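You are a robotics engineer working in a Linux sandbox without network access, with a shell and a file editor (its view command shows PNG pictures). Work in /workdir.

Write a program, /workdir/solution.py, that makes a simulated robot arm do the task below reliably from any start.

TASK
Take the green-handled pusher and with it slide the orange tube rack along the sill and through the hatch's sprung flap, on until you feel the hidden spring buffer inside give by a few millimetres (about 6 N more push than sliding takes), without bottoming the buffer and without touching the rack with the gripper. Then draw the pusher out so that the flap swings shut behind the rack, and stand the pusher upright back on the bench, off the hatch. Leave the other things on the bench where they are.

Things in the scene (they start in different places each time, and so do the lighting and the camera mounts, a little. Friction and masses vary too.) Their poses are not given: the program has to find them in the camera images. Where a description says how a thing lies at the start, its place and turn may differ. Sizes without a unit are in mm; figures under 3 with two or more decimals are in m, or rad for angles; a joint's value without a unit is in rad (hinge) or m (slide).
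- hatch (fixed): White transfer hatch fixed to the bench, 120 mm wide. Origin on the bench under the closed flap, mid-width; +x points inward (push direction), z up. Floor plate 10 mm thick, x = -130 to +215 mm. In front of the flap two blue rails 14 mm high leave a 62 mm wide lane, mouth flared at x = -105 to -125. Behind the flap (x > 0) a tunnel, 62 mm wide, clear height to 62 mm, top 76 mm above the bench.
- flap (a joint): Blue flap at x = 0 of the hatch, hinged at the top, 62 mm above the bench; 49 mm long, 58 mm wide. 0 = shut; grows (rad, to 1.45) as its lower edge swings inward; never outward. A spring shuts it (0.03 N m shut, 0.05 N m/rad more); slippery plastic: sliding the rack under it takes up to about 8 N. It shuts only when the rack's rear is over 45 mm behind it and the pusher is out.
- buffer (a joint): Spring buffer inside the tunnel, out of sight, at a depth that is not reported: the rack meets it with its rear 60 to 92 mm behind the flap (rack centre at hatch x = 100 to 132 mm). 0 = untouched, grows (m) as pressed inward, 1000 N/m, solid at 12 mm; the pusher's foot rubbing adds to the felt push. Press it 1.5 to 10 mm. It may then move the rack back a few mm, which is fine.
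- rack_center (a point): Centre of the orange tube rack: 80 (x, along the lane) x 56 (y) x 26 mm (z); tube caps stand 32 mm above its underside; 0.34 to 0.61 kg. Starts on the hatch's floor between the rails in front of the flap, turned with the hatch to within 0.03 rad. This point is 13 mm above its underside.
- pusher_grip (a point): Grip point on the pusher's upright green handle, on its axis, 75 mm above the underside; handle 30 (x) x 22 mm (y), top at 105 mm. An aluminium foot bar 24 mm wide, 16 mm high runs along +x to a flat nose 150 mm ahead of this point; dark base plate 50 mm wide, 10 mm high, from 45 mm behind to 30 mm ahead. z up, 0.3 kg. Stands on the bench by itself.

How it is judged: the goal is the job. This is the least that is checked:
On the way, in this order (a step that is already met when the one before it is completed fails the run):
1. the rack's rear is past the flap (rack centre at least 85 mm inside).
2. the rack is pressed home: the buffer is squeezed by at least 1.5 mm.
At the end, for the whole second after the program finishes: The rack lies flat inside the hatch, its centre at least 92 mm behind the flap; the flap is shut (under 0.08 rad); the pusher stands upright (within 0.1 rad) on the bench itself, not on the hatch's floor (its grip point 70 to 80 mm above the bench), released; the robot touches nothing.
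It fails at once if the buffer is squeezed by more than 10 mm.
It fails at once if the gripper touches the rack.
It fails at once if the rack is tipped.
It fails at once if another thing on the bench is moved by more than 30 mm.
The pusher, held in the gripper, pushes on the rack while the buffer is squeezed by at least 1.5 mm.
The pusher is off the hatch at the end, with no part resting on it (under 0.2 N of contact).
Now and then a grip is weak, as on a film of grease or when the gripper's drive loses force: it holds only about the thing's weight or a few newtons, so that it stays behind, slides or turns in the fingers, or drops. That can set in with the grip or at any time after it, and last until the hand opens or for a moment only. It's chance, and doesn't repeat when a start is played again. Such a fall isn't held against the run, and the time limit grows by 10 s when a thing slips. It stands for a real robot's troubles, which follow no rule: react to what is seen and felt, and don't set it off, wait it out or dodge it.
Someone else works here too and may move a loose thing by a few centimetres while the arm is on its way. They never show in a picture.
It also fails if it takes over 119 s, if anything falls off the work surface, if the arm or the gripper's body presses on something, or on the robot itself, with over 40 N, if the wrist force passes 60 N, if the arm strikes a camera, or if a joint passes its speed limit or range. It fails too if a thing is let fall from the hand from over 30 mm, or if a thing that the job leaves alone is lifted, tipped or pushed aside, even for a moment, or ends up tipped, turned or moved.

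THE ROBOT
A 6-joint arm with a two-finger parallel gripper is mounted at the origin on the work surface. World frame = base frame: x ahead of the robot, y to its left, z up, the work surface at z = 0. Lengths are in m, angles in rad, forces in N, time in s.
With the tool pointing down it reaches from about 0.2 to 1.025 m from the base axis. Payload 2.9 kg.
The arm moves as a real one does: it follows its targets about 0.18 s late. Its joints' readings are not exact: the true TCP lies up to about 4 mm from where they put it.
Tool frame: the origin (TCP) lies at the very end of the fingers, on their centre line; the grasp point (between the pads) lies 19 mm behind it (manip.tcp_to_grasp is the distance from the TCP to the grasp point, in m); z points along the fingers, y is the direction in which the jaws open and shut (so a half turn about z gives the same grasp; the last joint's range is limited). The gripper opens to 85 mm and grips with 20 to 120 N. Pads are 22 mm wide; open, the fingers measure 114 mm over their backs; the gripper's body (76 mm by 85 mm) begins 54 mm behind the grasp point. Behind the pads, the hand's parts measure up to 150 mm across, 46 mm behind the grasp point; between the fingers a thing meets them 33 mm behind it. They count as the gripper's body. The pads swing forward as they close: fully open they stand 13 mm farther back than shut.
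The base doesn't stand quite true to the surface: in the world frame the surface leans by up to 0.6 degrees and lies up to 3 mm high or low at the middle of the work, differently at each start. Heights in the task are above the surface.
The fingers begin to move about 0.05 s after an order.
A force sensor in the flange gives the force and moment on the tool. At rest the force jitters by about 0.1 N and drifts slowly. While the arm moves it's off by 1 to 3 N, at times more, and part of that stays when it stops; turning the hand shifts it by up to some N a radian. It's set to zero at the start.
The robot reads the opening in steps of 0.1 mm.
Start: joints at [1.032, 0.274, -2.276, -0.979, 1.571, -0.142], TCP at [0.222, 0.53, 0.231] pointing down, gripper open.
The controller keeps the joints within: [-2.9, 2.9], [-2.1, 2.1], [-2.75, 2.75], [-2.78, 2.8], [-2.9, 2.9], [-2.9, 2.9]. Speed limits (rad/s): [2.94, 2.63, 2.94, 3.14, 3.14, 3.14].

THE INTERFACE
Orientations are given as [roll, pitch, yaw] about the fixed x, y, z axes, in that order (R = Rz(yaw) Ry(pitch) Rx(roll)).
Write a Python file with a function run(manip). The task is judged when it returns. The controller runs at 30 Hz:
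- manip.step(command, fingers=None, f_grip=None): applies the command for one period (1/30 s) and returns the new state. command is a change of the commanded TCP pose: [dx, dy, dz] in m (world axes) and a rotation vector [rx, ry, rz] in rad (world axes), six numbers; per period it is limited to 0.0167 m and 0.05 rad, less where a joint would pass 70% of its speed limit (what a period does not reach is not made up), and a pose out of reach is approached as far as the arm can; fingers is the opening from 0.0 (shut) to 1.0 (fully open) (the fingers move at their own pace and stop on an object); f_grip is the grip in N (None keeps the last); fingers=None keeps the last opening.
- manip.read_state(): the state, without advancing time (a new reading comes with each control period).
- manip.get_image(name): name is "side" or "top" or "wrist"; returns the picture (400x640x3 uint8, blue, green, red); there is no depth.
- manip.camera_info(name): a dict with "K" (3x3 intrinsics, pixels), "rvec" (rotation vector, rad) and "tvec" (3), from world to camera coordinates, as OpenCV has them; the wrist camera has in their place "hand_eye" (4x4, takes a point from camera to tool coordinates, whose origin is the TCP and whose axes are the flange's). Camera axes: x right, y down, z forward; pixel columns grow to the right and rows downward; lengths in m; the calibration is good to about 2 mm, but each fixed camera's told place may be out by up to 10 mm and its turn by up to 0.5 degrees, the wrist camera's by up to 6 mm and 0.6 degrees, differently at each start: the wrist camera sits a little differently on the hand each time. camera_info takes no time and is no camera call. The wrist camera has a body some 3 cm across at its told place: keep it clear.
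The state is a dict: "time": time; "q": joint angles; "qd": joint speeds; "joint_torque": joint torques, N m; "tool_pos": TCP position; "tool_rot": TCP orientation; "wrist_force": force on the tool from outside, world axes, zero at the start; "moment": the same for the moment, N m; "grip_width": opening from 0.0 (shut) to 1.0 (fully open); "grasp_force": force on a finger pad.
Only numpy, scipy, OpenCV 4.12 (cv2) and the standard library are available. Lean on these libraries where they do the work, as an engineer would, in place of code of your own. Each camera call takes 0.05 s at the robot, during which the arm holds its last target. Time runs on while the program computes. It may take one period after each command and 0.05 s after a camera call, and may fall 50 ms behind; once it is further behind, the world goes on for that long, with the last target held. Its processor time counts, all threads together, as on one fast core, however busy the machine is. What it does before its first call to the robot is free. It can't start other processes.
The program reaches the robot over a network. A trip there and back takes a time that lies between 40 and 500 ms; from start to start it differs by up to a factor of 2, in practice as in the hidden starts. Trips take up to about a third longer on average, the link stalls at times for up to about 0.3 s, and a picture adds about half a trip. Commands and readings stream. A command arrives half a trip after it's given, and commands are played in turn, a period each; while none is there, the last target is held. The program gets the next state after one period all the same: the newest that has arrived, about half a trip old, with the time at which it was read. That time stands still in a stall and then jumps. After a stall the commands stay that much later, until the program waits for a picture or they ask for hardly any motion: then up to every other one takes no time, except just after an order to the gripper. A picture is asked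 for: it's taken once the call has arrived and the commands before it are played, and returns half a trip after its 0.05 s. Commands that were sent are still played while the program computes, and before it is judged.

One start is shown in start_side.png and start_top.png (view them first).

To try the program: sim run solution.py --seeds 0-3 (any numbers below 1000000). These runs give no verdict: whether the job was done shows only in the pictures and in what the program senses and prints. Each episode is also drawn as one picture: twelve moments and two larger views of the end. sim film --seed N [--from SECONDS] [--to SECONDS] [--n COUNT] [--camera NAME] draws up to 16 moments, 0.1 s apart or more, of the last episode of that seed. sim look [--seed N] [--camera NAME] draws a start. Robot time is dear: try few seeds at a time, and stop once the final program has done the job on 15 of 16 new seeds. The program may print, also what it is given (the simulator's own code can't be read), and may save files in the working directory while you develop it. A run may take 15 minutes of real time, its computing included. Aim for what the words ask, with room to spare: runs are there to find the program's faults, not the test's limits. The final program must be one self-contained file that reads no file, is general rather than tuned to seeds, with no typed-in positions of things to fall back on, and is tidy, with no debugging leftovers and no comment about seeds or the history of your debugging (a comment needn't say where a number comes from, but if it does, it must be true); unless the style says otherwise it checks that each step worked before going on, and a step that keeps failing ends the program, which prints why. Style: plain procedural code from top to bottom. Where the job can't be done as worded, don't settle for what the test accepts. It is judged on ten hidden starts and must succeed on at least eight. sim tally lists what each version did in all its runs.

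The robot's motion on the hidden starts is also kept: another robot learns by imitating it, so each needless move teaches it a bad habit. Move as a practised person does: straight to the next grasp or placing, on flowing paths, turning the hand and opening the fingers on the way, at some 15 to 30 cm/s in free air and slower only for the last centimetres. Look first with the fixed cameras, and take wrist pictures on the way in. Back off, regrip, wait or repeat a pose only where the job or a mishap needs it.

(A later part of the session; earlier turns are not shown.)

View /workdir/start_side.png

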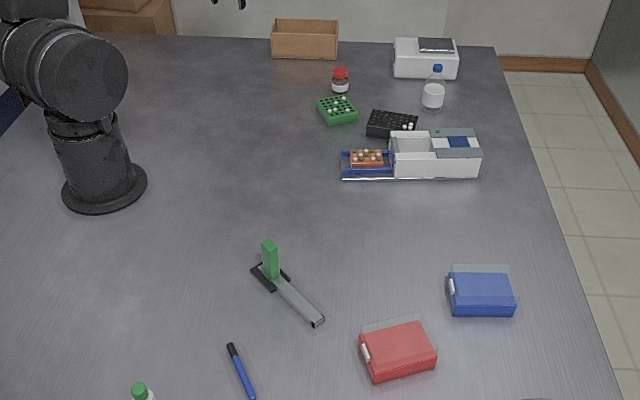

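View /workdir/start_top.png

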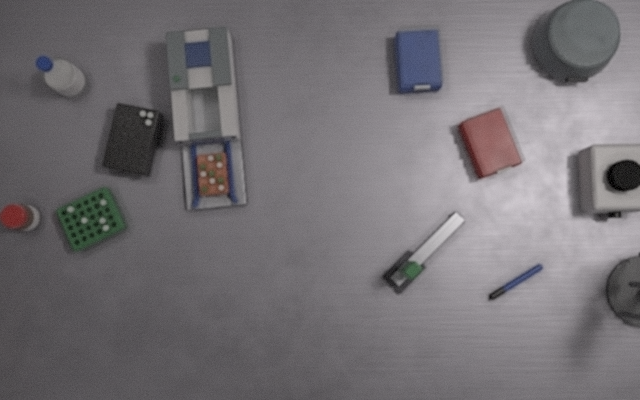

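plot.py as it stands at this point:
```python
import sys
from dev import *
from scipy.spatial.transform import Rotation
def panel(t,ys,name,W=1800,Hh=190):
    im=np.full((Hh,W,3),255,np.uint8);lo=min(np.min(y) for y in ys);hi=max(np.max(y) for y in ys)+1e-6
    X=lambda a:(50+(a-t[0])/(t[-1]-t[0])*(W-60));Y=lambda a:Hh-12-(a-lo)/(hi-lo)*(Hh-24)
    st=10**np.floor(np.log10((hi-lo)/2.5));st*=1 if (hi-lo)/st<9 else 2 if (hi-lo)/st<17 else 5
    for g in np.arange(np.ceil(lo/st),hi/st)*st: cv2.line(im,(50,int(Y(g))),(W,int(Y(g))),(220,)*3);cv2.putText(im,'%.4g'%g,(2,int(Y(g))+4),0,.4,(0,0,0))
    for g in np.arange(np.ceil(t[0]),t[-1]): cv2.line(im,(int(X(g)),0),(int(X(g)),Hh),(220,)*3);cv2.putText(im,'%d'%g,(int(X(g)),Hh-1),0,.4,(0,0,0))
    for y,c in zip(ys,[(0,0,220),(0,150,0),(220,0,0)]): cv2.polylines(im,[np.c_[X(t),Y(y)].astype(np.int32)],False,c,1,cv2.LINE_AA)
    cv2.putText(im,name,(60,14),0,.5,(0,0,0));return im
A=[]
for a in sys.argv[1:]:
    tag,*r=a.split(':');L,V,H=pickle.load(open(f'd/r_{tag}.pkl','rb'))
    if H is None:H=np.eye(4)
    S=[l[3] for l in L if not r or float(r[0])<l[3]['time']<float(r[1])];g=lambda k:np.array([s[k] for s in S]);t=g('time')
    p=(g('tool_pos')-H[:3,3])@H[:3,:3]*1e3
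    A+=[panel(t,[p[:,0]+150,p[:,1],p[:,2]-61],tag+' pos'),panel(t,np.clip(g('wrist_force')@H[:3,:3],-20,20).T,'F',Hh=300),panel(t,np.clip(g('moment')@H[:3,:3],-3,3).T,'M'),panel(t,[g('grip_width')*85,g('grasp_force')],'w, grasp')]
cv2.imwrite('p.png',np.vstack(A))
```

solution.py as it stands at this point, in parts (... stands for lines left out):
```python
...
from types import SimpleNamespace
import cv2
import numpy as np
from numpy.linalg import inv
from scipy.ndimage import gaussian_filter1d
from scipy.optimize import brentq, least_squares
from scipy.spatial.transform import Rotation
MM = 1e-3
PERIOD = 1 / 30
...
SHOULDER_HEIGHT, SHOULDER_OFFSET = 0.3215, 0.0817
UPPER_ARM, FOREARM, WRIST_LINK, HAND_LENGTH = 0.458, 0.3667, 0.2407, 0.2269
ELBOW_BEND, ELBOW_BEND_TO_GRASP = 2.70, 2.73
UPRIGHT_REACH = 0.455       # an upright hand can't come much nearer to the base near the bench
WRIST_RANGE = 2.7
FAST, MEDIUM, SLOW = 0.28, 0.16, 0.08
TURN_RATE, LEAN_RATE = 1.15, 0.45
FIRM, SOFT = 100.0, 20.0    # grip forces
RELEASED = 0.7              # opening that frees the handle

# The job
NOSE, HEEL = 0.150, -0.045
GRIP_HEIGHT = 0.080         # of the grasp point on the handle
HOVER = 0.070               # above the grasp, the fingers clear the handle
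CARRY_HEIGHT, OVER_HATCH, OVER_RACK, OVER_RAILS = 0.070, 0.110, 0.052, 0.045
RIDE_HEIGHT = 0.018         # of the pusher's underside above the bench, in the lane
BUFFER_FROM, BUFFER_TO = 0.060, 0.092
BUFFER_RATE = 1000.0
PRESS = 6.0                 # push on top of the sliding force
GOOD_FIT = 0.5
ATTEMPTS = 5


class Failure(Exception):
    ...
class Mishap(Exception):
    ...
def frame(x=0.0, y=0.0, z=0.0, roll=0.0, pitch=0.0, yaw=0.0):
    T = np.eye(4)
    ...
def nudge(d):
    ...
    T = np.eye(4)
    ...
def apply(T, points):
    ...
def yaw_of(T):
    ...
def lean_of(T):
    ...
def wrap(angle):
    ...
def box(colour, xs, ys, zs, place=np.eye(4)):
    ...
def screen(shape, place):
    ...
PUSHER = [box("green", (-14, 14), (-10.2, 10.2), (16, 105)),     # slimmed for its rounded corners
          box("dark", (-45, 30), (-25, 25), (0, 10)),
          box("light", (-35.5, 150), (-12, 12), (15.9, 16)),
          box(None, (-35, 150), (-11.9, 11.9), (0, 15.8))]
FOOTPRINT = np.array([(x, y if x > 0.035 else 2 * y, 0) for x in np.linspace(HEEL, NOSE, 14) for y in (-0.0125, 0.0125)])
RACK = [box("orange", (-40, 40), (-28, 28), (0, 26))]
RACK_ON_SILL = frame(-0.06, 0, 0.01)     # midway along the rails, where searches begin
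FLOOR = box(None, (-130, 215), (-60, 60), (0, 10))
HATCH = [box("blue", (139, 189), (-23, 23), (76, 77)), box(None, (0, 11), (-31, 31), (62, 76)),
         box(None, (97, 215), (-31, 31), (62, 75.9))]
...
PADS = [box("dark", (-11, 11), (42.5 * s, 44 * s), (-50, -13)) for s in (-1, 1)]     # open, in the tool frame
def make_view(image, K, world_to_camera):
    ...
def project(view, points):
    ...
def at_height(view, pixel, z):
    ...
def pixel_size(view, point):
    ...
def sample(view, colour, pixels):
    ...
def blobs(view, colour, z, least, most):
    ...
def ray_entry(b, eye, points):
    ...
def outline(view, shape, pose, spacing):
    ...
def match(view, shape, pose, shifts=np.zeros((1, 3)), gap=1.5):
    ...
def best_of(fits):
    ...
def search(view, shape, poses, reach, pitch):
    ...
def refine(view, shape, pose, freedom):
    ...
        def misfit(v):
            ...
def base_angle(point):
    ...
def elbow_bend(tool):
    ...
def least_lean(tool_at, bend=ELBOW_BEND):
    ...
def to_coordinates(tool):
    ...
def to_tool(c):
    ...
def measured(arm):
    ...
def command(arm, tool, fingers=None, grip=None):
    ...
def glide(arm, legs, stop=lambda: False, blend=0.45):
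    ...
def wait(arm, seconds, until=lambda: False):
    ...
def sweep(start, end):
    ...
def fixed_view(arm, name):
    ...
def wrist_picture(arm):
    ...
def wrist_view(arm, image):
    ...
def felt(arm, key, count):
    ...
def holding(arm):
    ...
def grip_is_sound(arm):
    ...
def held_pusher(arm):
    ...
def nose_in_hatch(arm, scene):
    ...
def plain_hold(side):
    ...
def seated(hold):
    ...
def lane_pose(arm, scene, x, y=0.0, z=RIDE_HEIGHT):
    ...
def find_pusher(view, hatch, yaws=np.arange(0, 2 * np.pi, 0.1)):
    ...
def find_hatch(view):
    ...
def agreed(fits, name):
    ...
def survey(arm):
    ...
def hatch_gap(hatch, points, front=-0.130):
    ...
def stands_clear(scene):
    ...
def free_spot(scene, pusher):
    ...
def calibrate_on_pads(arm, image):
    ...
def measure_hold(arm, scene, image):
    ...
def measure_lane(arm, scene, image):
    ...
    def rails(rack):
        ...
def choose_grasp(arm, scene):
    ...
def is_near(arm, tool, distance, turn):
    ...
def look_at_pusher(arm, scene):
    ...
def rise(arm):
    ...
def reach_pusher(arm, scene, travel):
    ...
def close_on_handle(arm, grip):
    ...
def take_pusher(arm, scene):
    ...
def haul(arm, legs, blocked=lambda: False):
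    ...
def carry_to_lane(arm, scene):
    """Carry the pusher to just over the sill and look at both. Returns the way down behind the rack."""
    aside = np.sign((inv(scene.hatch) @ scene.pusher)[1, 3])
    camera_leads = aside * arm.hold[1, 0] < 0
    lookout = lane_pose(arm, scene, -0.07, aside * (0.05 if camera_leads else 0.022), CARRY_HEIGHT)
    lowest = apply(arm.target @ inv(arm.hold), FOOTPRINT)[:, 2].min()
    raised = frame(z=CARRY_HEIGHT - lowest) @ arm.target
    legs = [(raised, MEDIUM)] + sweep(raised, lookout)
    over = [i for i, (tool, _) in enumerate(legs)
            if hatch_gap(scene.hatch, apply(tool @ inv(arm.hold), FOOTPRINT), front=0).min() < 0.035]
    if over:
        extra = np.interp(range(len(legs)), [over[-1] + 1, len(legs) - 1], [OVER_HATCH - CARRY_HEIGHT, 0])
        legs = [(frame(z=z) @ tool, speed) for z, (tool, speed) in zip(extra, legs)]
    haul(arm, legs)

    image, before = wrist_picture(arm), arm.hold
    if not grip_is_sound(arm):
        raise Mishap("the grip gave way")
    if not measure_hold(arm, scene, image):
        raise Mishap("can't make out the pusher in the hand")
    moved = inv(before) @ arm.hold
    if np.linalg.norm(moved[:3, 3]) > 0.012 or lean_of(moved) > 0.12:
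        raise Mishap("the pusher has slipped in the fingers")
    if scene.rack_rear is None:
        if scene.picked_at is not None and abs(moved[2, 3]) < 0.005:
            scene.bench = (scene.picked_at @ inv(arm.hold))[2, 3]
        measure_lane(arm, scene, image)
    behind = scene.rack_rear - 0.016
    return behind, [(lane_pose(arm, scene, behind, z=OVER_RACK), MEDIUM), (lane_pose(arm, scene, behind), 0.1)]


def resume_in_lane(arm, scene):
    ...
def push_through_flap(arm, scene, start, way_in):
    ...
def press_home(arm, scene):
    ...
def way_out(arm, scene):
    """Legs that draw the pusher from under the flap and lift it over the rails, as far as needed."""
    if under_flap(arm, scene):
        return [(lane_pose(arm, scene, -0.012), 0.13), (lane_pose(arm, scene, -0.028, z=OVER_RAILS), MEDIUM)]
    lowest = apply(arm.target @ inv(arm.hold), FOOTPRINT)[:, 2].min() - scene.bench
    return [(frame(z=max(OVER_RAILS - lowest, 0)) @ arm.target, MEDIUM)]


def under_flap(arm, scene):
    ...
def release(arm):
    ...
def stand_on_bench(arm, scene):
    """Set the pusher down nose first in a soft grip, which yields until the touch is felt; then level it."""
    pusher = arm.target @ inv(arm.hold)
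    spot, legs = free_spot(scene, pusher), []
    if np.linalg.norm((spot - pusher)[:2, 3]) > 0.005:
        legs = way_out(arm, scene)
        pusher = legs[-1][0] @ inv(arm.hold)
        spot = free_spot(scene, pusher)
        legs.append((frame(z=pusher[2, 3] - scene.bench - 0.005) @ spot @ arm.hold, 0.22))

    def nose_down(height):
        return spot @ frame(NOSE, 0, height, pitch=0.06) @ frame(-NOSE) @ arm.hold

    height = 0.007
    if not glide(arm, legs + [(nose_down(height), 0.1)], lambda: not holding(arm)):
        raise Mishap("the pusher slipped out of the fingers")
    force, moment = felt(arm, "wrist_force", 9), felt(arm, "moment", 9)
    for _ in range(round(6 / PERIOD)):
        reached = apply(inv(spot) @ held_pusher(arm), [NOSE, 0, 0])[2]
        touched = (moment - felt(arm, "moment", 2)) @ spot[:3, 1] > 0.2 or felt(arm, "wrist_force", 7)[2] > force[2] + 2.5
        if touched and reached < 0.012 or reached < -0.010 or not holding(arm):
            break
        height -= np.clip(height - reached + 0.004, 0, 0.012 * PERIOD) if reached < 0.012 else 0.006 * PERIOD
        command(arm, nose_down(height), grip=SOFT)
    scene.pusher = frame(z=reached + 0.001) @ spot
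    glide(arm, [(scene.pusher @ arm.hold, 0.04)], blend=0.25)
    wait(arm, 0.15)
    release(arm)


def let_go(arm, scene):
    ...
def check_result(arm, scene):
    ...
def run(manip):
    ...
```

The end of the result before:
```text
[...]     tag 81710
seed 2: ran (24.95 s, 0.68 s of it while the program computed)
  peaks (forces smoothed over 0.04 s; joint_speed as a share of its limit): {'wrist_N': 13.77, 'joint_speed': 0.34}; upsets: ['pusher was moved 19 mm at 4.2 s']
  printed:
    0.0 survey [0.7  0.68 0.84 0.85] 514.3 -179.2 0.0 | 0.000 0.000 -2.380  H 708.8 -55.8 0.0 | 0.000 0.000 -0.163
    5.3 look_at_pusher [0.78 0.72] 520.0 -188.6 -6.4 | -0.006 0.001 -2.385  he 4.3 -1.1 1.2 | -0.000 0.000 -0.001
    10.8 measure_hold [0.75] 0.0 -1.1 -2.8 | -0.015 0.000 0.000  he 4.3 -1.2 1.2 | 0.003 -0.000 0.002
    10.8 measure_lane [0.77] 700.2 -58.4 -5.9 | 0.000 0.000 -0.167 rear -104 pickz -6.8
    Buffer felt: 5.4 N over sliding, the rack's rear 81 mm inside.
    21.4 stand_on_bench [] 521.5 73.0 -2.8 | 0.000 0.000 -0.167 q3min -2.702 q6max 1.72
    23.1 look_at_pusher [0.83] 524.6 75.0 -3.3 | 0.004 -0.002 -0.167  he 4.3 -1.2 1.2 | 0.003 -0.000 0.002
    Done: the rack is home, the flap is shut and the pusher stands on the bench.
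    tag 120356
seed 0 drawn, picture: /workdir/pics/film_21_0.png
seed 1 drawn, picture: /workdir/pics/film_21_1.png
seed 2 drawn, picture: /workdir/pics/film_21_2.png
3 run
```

```bash
cd /workdir; python3 plot.py 106949:5:27 81710:5:24
```

View /workdir/p.png

View /workdir/pics/film_21_1.png

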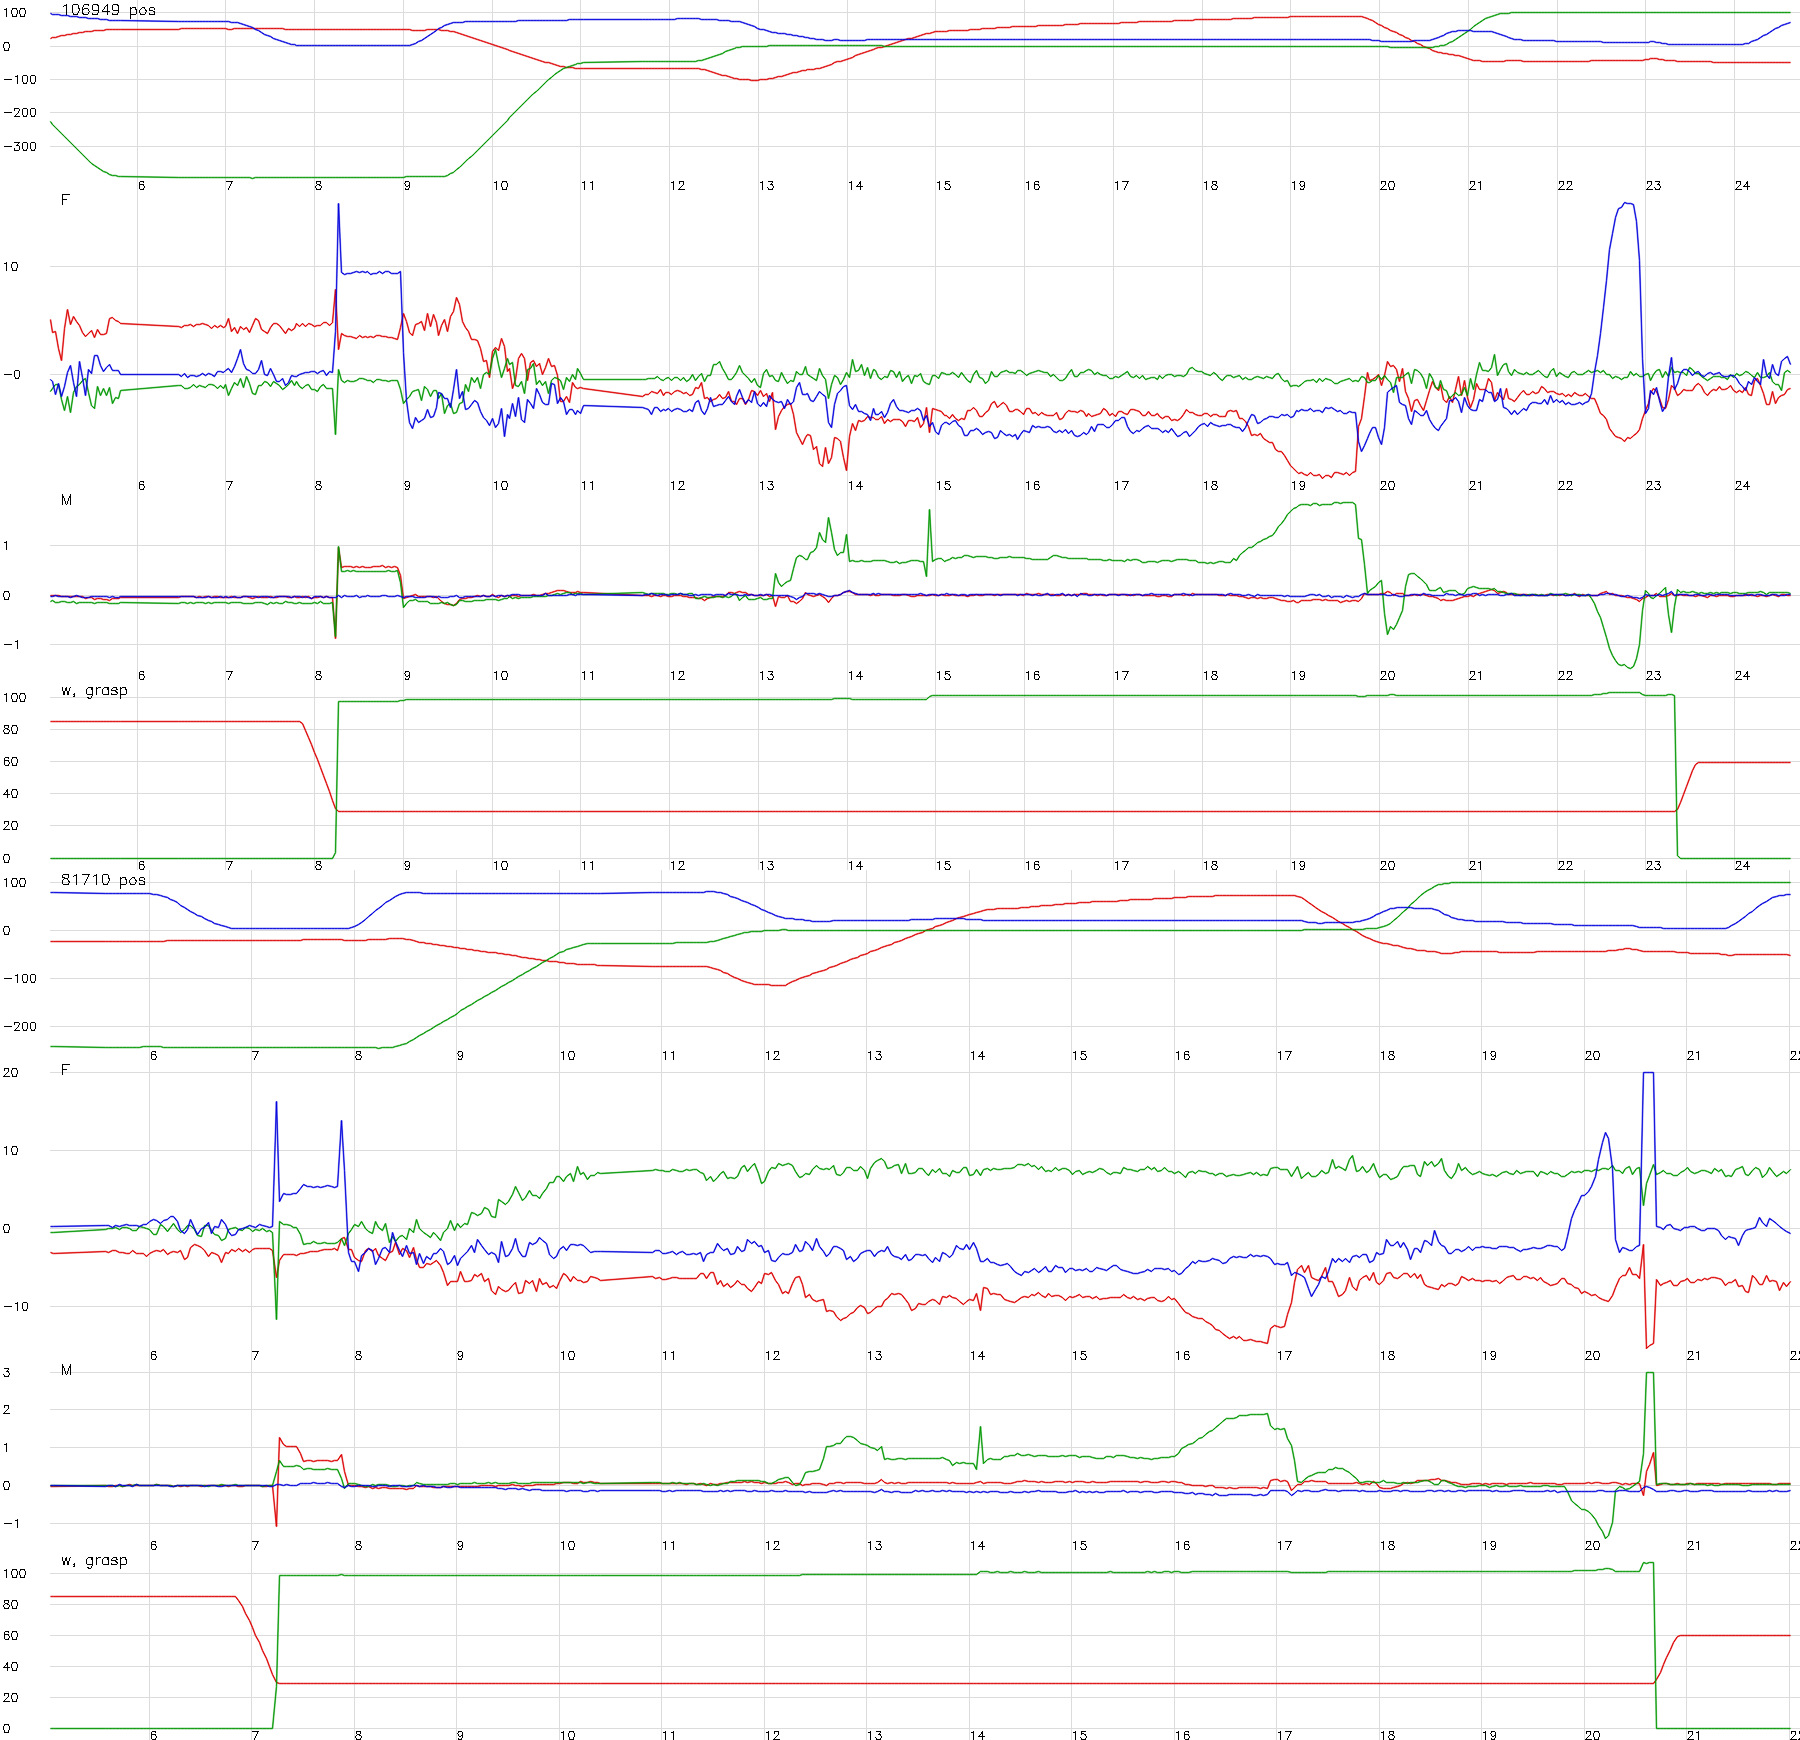

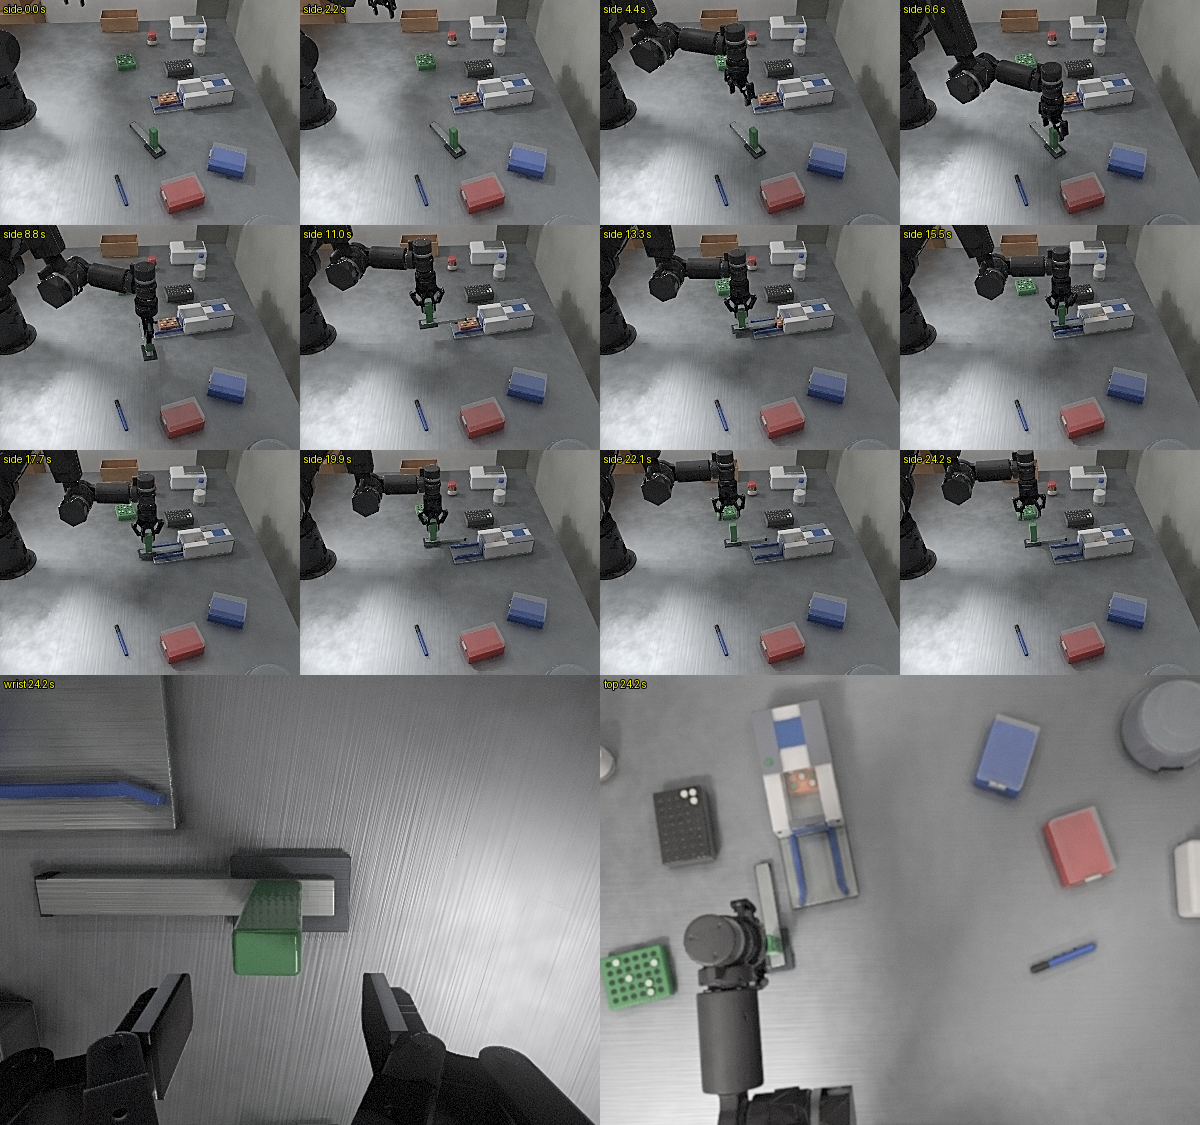

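```bash
cd /workdir; cat > ed.py <<'E'
s=open('solution.py').read()
def rep(a,b):
    global s
    assert s.count(a)==1,(s.count(a),a)
    s=s.replace(a,b)
def between(a,b,new):
    global s
    i=s.index(a);j=s.index(b,i);s=s[:i]+new+s[j:]
def save():
    open('solution.py','w').write(s);open('dbg.py','w').write(s+open('trace.txt').read()+open('wrap.txt').read())
E
python3 - <<'E'
from ed import *
rep('''        return [(lane_pose(arm, scene, -0.012), 0.13), (lane_pose(arm, scene, -0.028, z=OVER_RAILS), MEDIUM)]''',
'''        off_rack = max(nose_in_hatch(arm, scene)[0] - 0.012, -0.012)
        return [(lane_pose(arm, scene, off_rack, z=RIDE_HEIGHT + 0.003), 0.05),
                (lane_pose(arm, scene, -0.012, z=RIDE_HEIGHT + 0.014), MEDIUM),
                (lane_pose(arm, scene, -0.028, z=OVER_RAILS), MEDIUM)]''')
rep("command(arm, nose_down(height), grip=SOFT)","command(arm, nose_down(height), 0.0, SOFT)")
rep('''    def nose_down(height):
        return spot @ frame(NOSE, 0, height, pitch=0.06)''','''    def nose_down(height, pitch=0.06):
        return spot @ frame(NOSE, 0, height, pitch=pitch)''')
rep('''    scene.pusher = frame(z=reached + 0.001) @ spot
    glide(arm, [(scene.pusher @ arm.hold, 0.04)], blend=0.25)
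    wait(arm, 0.15)
''','''    scene.pusher = frame(z=reached) @ spot
    glide(arm, [(nose_down(reached + 0.001, pitch=0.012), 0.02)], blend=0.3)
    wait(arm, 0.1)
''')
rep("scene.bench = (scene.picked_at @ inv(arm.hold))[2, 3]","scene.bench = (scene.picked_at @ inv(arm.hold))[2, 3] + SAG")
rep("BUFFER_FROM, BUFFER_TO =","SAG = 0.0015                # allowance for the pusher hanging lower once it is lifted\nBUFFER_FROM, BUFFER_TO =")
save()
E
sim run dbg.py --seeds 3-6
```

```text
seed 3: ran (25.07 s, 0.7 s of it while the program computed)
  peaks (forces smoothed over 0.04 s; joint_speed as a share of its limit): {'wrist_N': 15.68, 'joint_speed': 0.32}; upsets: ['pusher was moved 25 mm at 4.0 s']
  printed:
    0.0 survey [0.7  0.76 0.85 0.87] 523.7 -170.9 0.0 | 0.000 0.000 -1.607  H 631.0 42.0 0.0 | 0.000 0.000 0.040
    5.7 look_at_pusher [0.73 0.84] 505.9 -138.0 -8.1 | 0.001 0.005 -1.605  he -0.9 -0.6 4.7 | -0.000 0.000 0.006
    11.1 measure_hold [0.75] -0.0 -0.3 -5.1 | -0.005 0.000 0.000  he -0.9 -0.3 4.7 | -0.005 0.000 0.006
    11.1 measure_lane [0.71] 626.8 54.0 -6.7 | 0.000 0.000 0.045 rear -93 pickz -9.1
    Buffer felt: 5.2 N over sliding, the rack's rear 68 mm inside.
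    21.2 stand_on_bench [] 454.4 -73.9 -6.5 | 0.000 0.000 0.045 q3min -2.703 q6max 1.95
    23.0 look_at_pusher [0.82] 457.6 -73.4 -6.1 | -0.003 -0.006 0.049  he -0.9 -0.3 4.7 | -0.005 0.000 0.006
    Done: the rack is home, the flap is shut and the pusher stands on the bench.
    tag 102955
seed 4: ran (31.75 s, 0.77 s of it while the program computed)
  peaks (forces smoothed over 0.04 s; joint_speed as a share of its limit): {'wrist_N': 37.11, 'joint_speed': 0.43}
  printed:
    0.0 survey [0.77 0.74 0.82 0.81] 566.9 -242.0 0.0 | 0.000 0.000 2.739  H 712.5 4.8 0.0 | 0.000 0.000 -0.178
    5.6 look_at_pusher [0.74 0.8 ] 572.0 -240.0 -2.5 | 0.005 -0.007 2.750  he -1.2 -0.5 -2.5 | 0.000 -0.000 0.006
    At 7.8 s: the grip gave way.
    8.5 measure_hold [0.67] -0.0 0.8 -5.6 | 0.007 0.000 0.000  he -1.2 -0.4 -2.5 | -0.003 0.000 0.008
    10.9 stand_on_bench [] 572.3 -240.7 5.7 | 0.000 0.000 2.750 q3min -2.637 q6max 1.71
    11.6 look_at_pusher [0.77] 568.3 -239.3 -2.0 | 0.005 -0.005 2.743  he -1.2 -0.4 -2.5 | -0.003 0.000 0.008
    16.8 measure_hold [0.62] 0.0 1.5 -0.3 | 0.014 0.000 0.000  he -1.2 -0.8 -2.5 | -0.014 0.000 0.002
    16.8 measure_lane [0.8] 714.6 9.7 -1.2 | 0.000 0.000 -0.169 rear -90 pickz -2.4
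    Buffer felt: 4.9 N over sliding, the rack's rear 86 mm inside.
    28.3 stand_on_bench [] 536.2 141.5 -4.4 | 0.000 0.000 -0.169 q3min -2.653 q6max 1.85
    29.9 look_at_pusher [0.82] 537.6 141.7 -2.7 | 0.004 0.013 -0.167  he -1.2 -0.8 -2.5 | -0.014 0.000 0.002
    Done: the rack is home, the flap is shut and the pusher stands on the bench.
    tag 96841
seed 5: ran (25.82 s, 0.64 s of it while the program computed)
  peaks (forces smoothed over 0.04 s; joint_speed as a share of its limit): {'wrist_N': 12.53, 'joint_speed': 0.52}
  printed:
    0.0 survey [0.68 0.82 0.82 0.7 ] 458.6 -195.7 0.0 | 0.000 0.000 1.359  H 718.0 192.7 0.0 | 0.000 0.000 -0.090
    6.0 look_at_pusher [0.73 0.71] 459.6 -195.4 -6.3 | 0.003 -0.007 1.357  he -4.2 -1.8 -0.7 | -0.000 0.000 -0.000
    11.4 measure_hold [0.69] -0.0 1.5 -4.5 | 0.007 0.000 0.000  he -4.2 -2.3 -0.7 | -0.018 -0.000 -0.004
    11.4 measure_lane [0.82] 715.2 193.3 -7.0 | 0.000 0.000 -0.081 rear -108 pickz -8.5
    Buffer felt: 4.7 N over sliding, the rack's rear 66 mm inside.
    21.8 stand_on_bench [] 489.9 111.3 -6.3 | 0.000 0.000 -0.081 q3min -2.622 q6max 1.94
    23.6 look_at_pusher [0.86] 491.9 110.9 -4.1 | 0.005 0.011 -0.080  he -4.2 -2.3 -0.7 | -0.018 -0.000 -0.004
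    Done: the rack is home, the flap is shut and the pusher stands on the bench.
    tag 99347
seed 6: ran (39.18 s, 1.05 s of it while the program computed)
  peaks (forces smoothed over 0.04 s; joint_speed as a share of its limit): {'wrist_N': 12.21, 'joint_speed': 0.27}
  printed:
    0.0 survey [0.68 0.84 0.77 0.83] 359.0 -239.6 0.0 | 0.000 0.000 -0.330  H 650.4 -37.3 0.0 | 0.000 0.000 -0.050
    6.0 look_at_pusher [0.82 0.83] 356.7 -240.5 -1.9 | -0.001 0.009 -0.322  he -0.0 -2.3 6.4 | 0.000 0.000 0.008
    At 8.2 s: the grip gave way.
    8.9 measure_hold [0.67] -0.0 -0.3 -1.9 | -0.016 0.000 0.000  he -0.0 -2.1 6.4 | -0.002 0.000 0.007
    12.8 stand_on_bench [] 393.3 -252.3 -2.3 | 0.000 0.000 -0.322 q3min -2.736 q6max 2.03
    13.6 look_at_pusher [0.81] 395.5 -252.3 -1.1 | -0.002 0.008 -0.324  he -0.0 -2.1 6.4 | -0.002 0.000 0.007
    At 15.0 s: the grip gave way.
    15.8 measure_hold [0.54] 0.0 -0.6 0.6 | -0.009 0.000 0.000  he -0.0 -1.8 6.4 | 0.002 -0.000 0.009
    19.0 stand_on_bench [] 396.0 -252.9 -3.0 | 0.000 0.000 -0.324 q3min -2.736 q6max 2.03
    19.8 look_at_pusher [0.81] 398.1 -253.2 -1.1 | -0.004 0.012 -0.328  he -0.0 -1.8 6.4 | 0.002 -0.000 0.009
    23.2 measure_hold [0.66] 0.0 -0.5 -0.9 | -0.007 0.000 0.000  he -0.0 -1.4 6.4 | 0.002 -0.000 0.008
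    23.2 measure_lane [0.79] 646.9 -38.4 -0.4 | 0.000 0.000 -0.048 rear -95 pickz -2.1
    Buffer felt: 4.7 N over sliding, the rack's rear 96 mm inside.
    35.7 stand_on_bench [] 453.9 70.9 -2.6 | 0.000 0.000 -0.048 q3min -2.736 q6max 2.03
    37.3 look_at_pusher [0.83] 456.7 71.4 -1.5 | -0.001 0.008 -0.046  he -0.0 -1.4 6.4 | 0.002 -0.000 0.008
    Done: the rack is home, the flap is shut and the pusher stands on the bench.
    tag 125081
seed 3 drawn, picture: /workdir/pics/film_25_3.png
seed 4 drawn, picture: /workdir/pics/film_25_4.png
seed 5 drawn, picture: /workdir/pics/film_25_5.png
seed 6 drawn, picture: /workdir/pics/film_25_6.png
4 run
```

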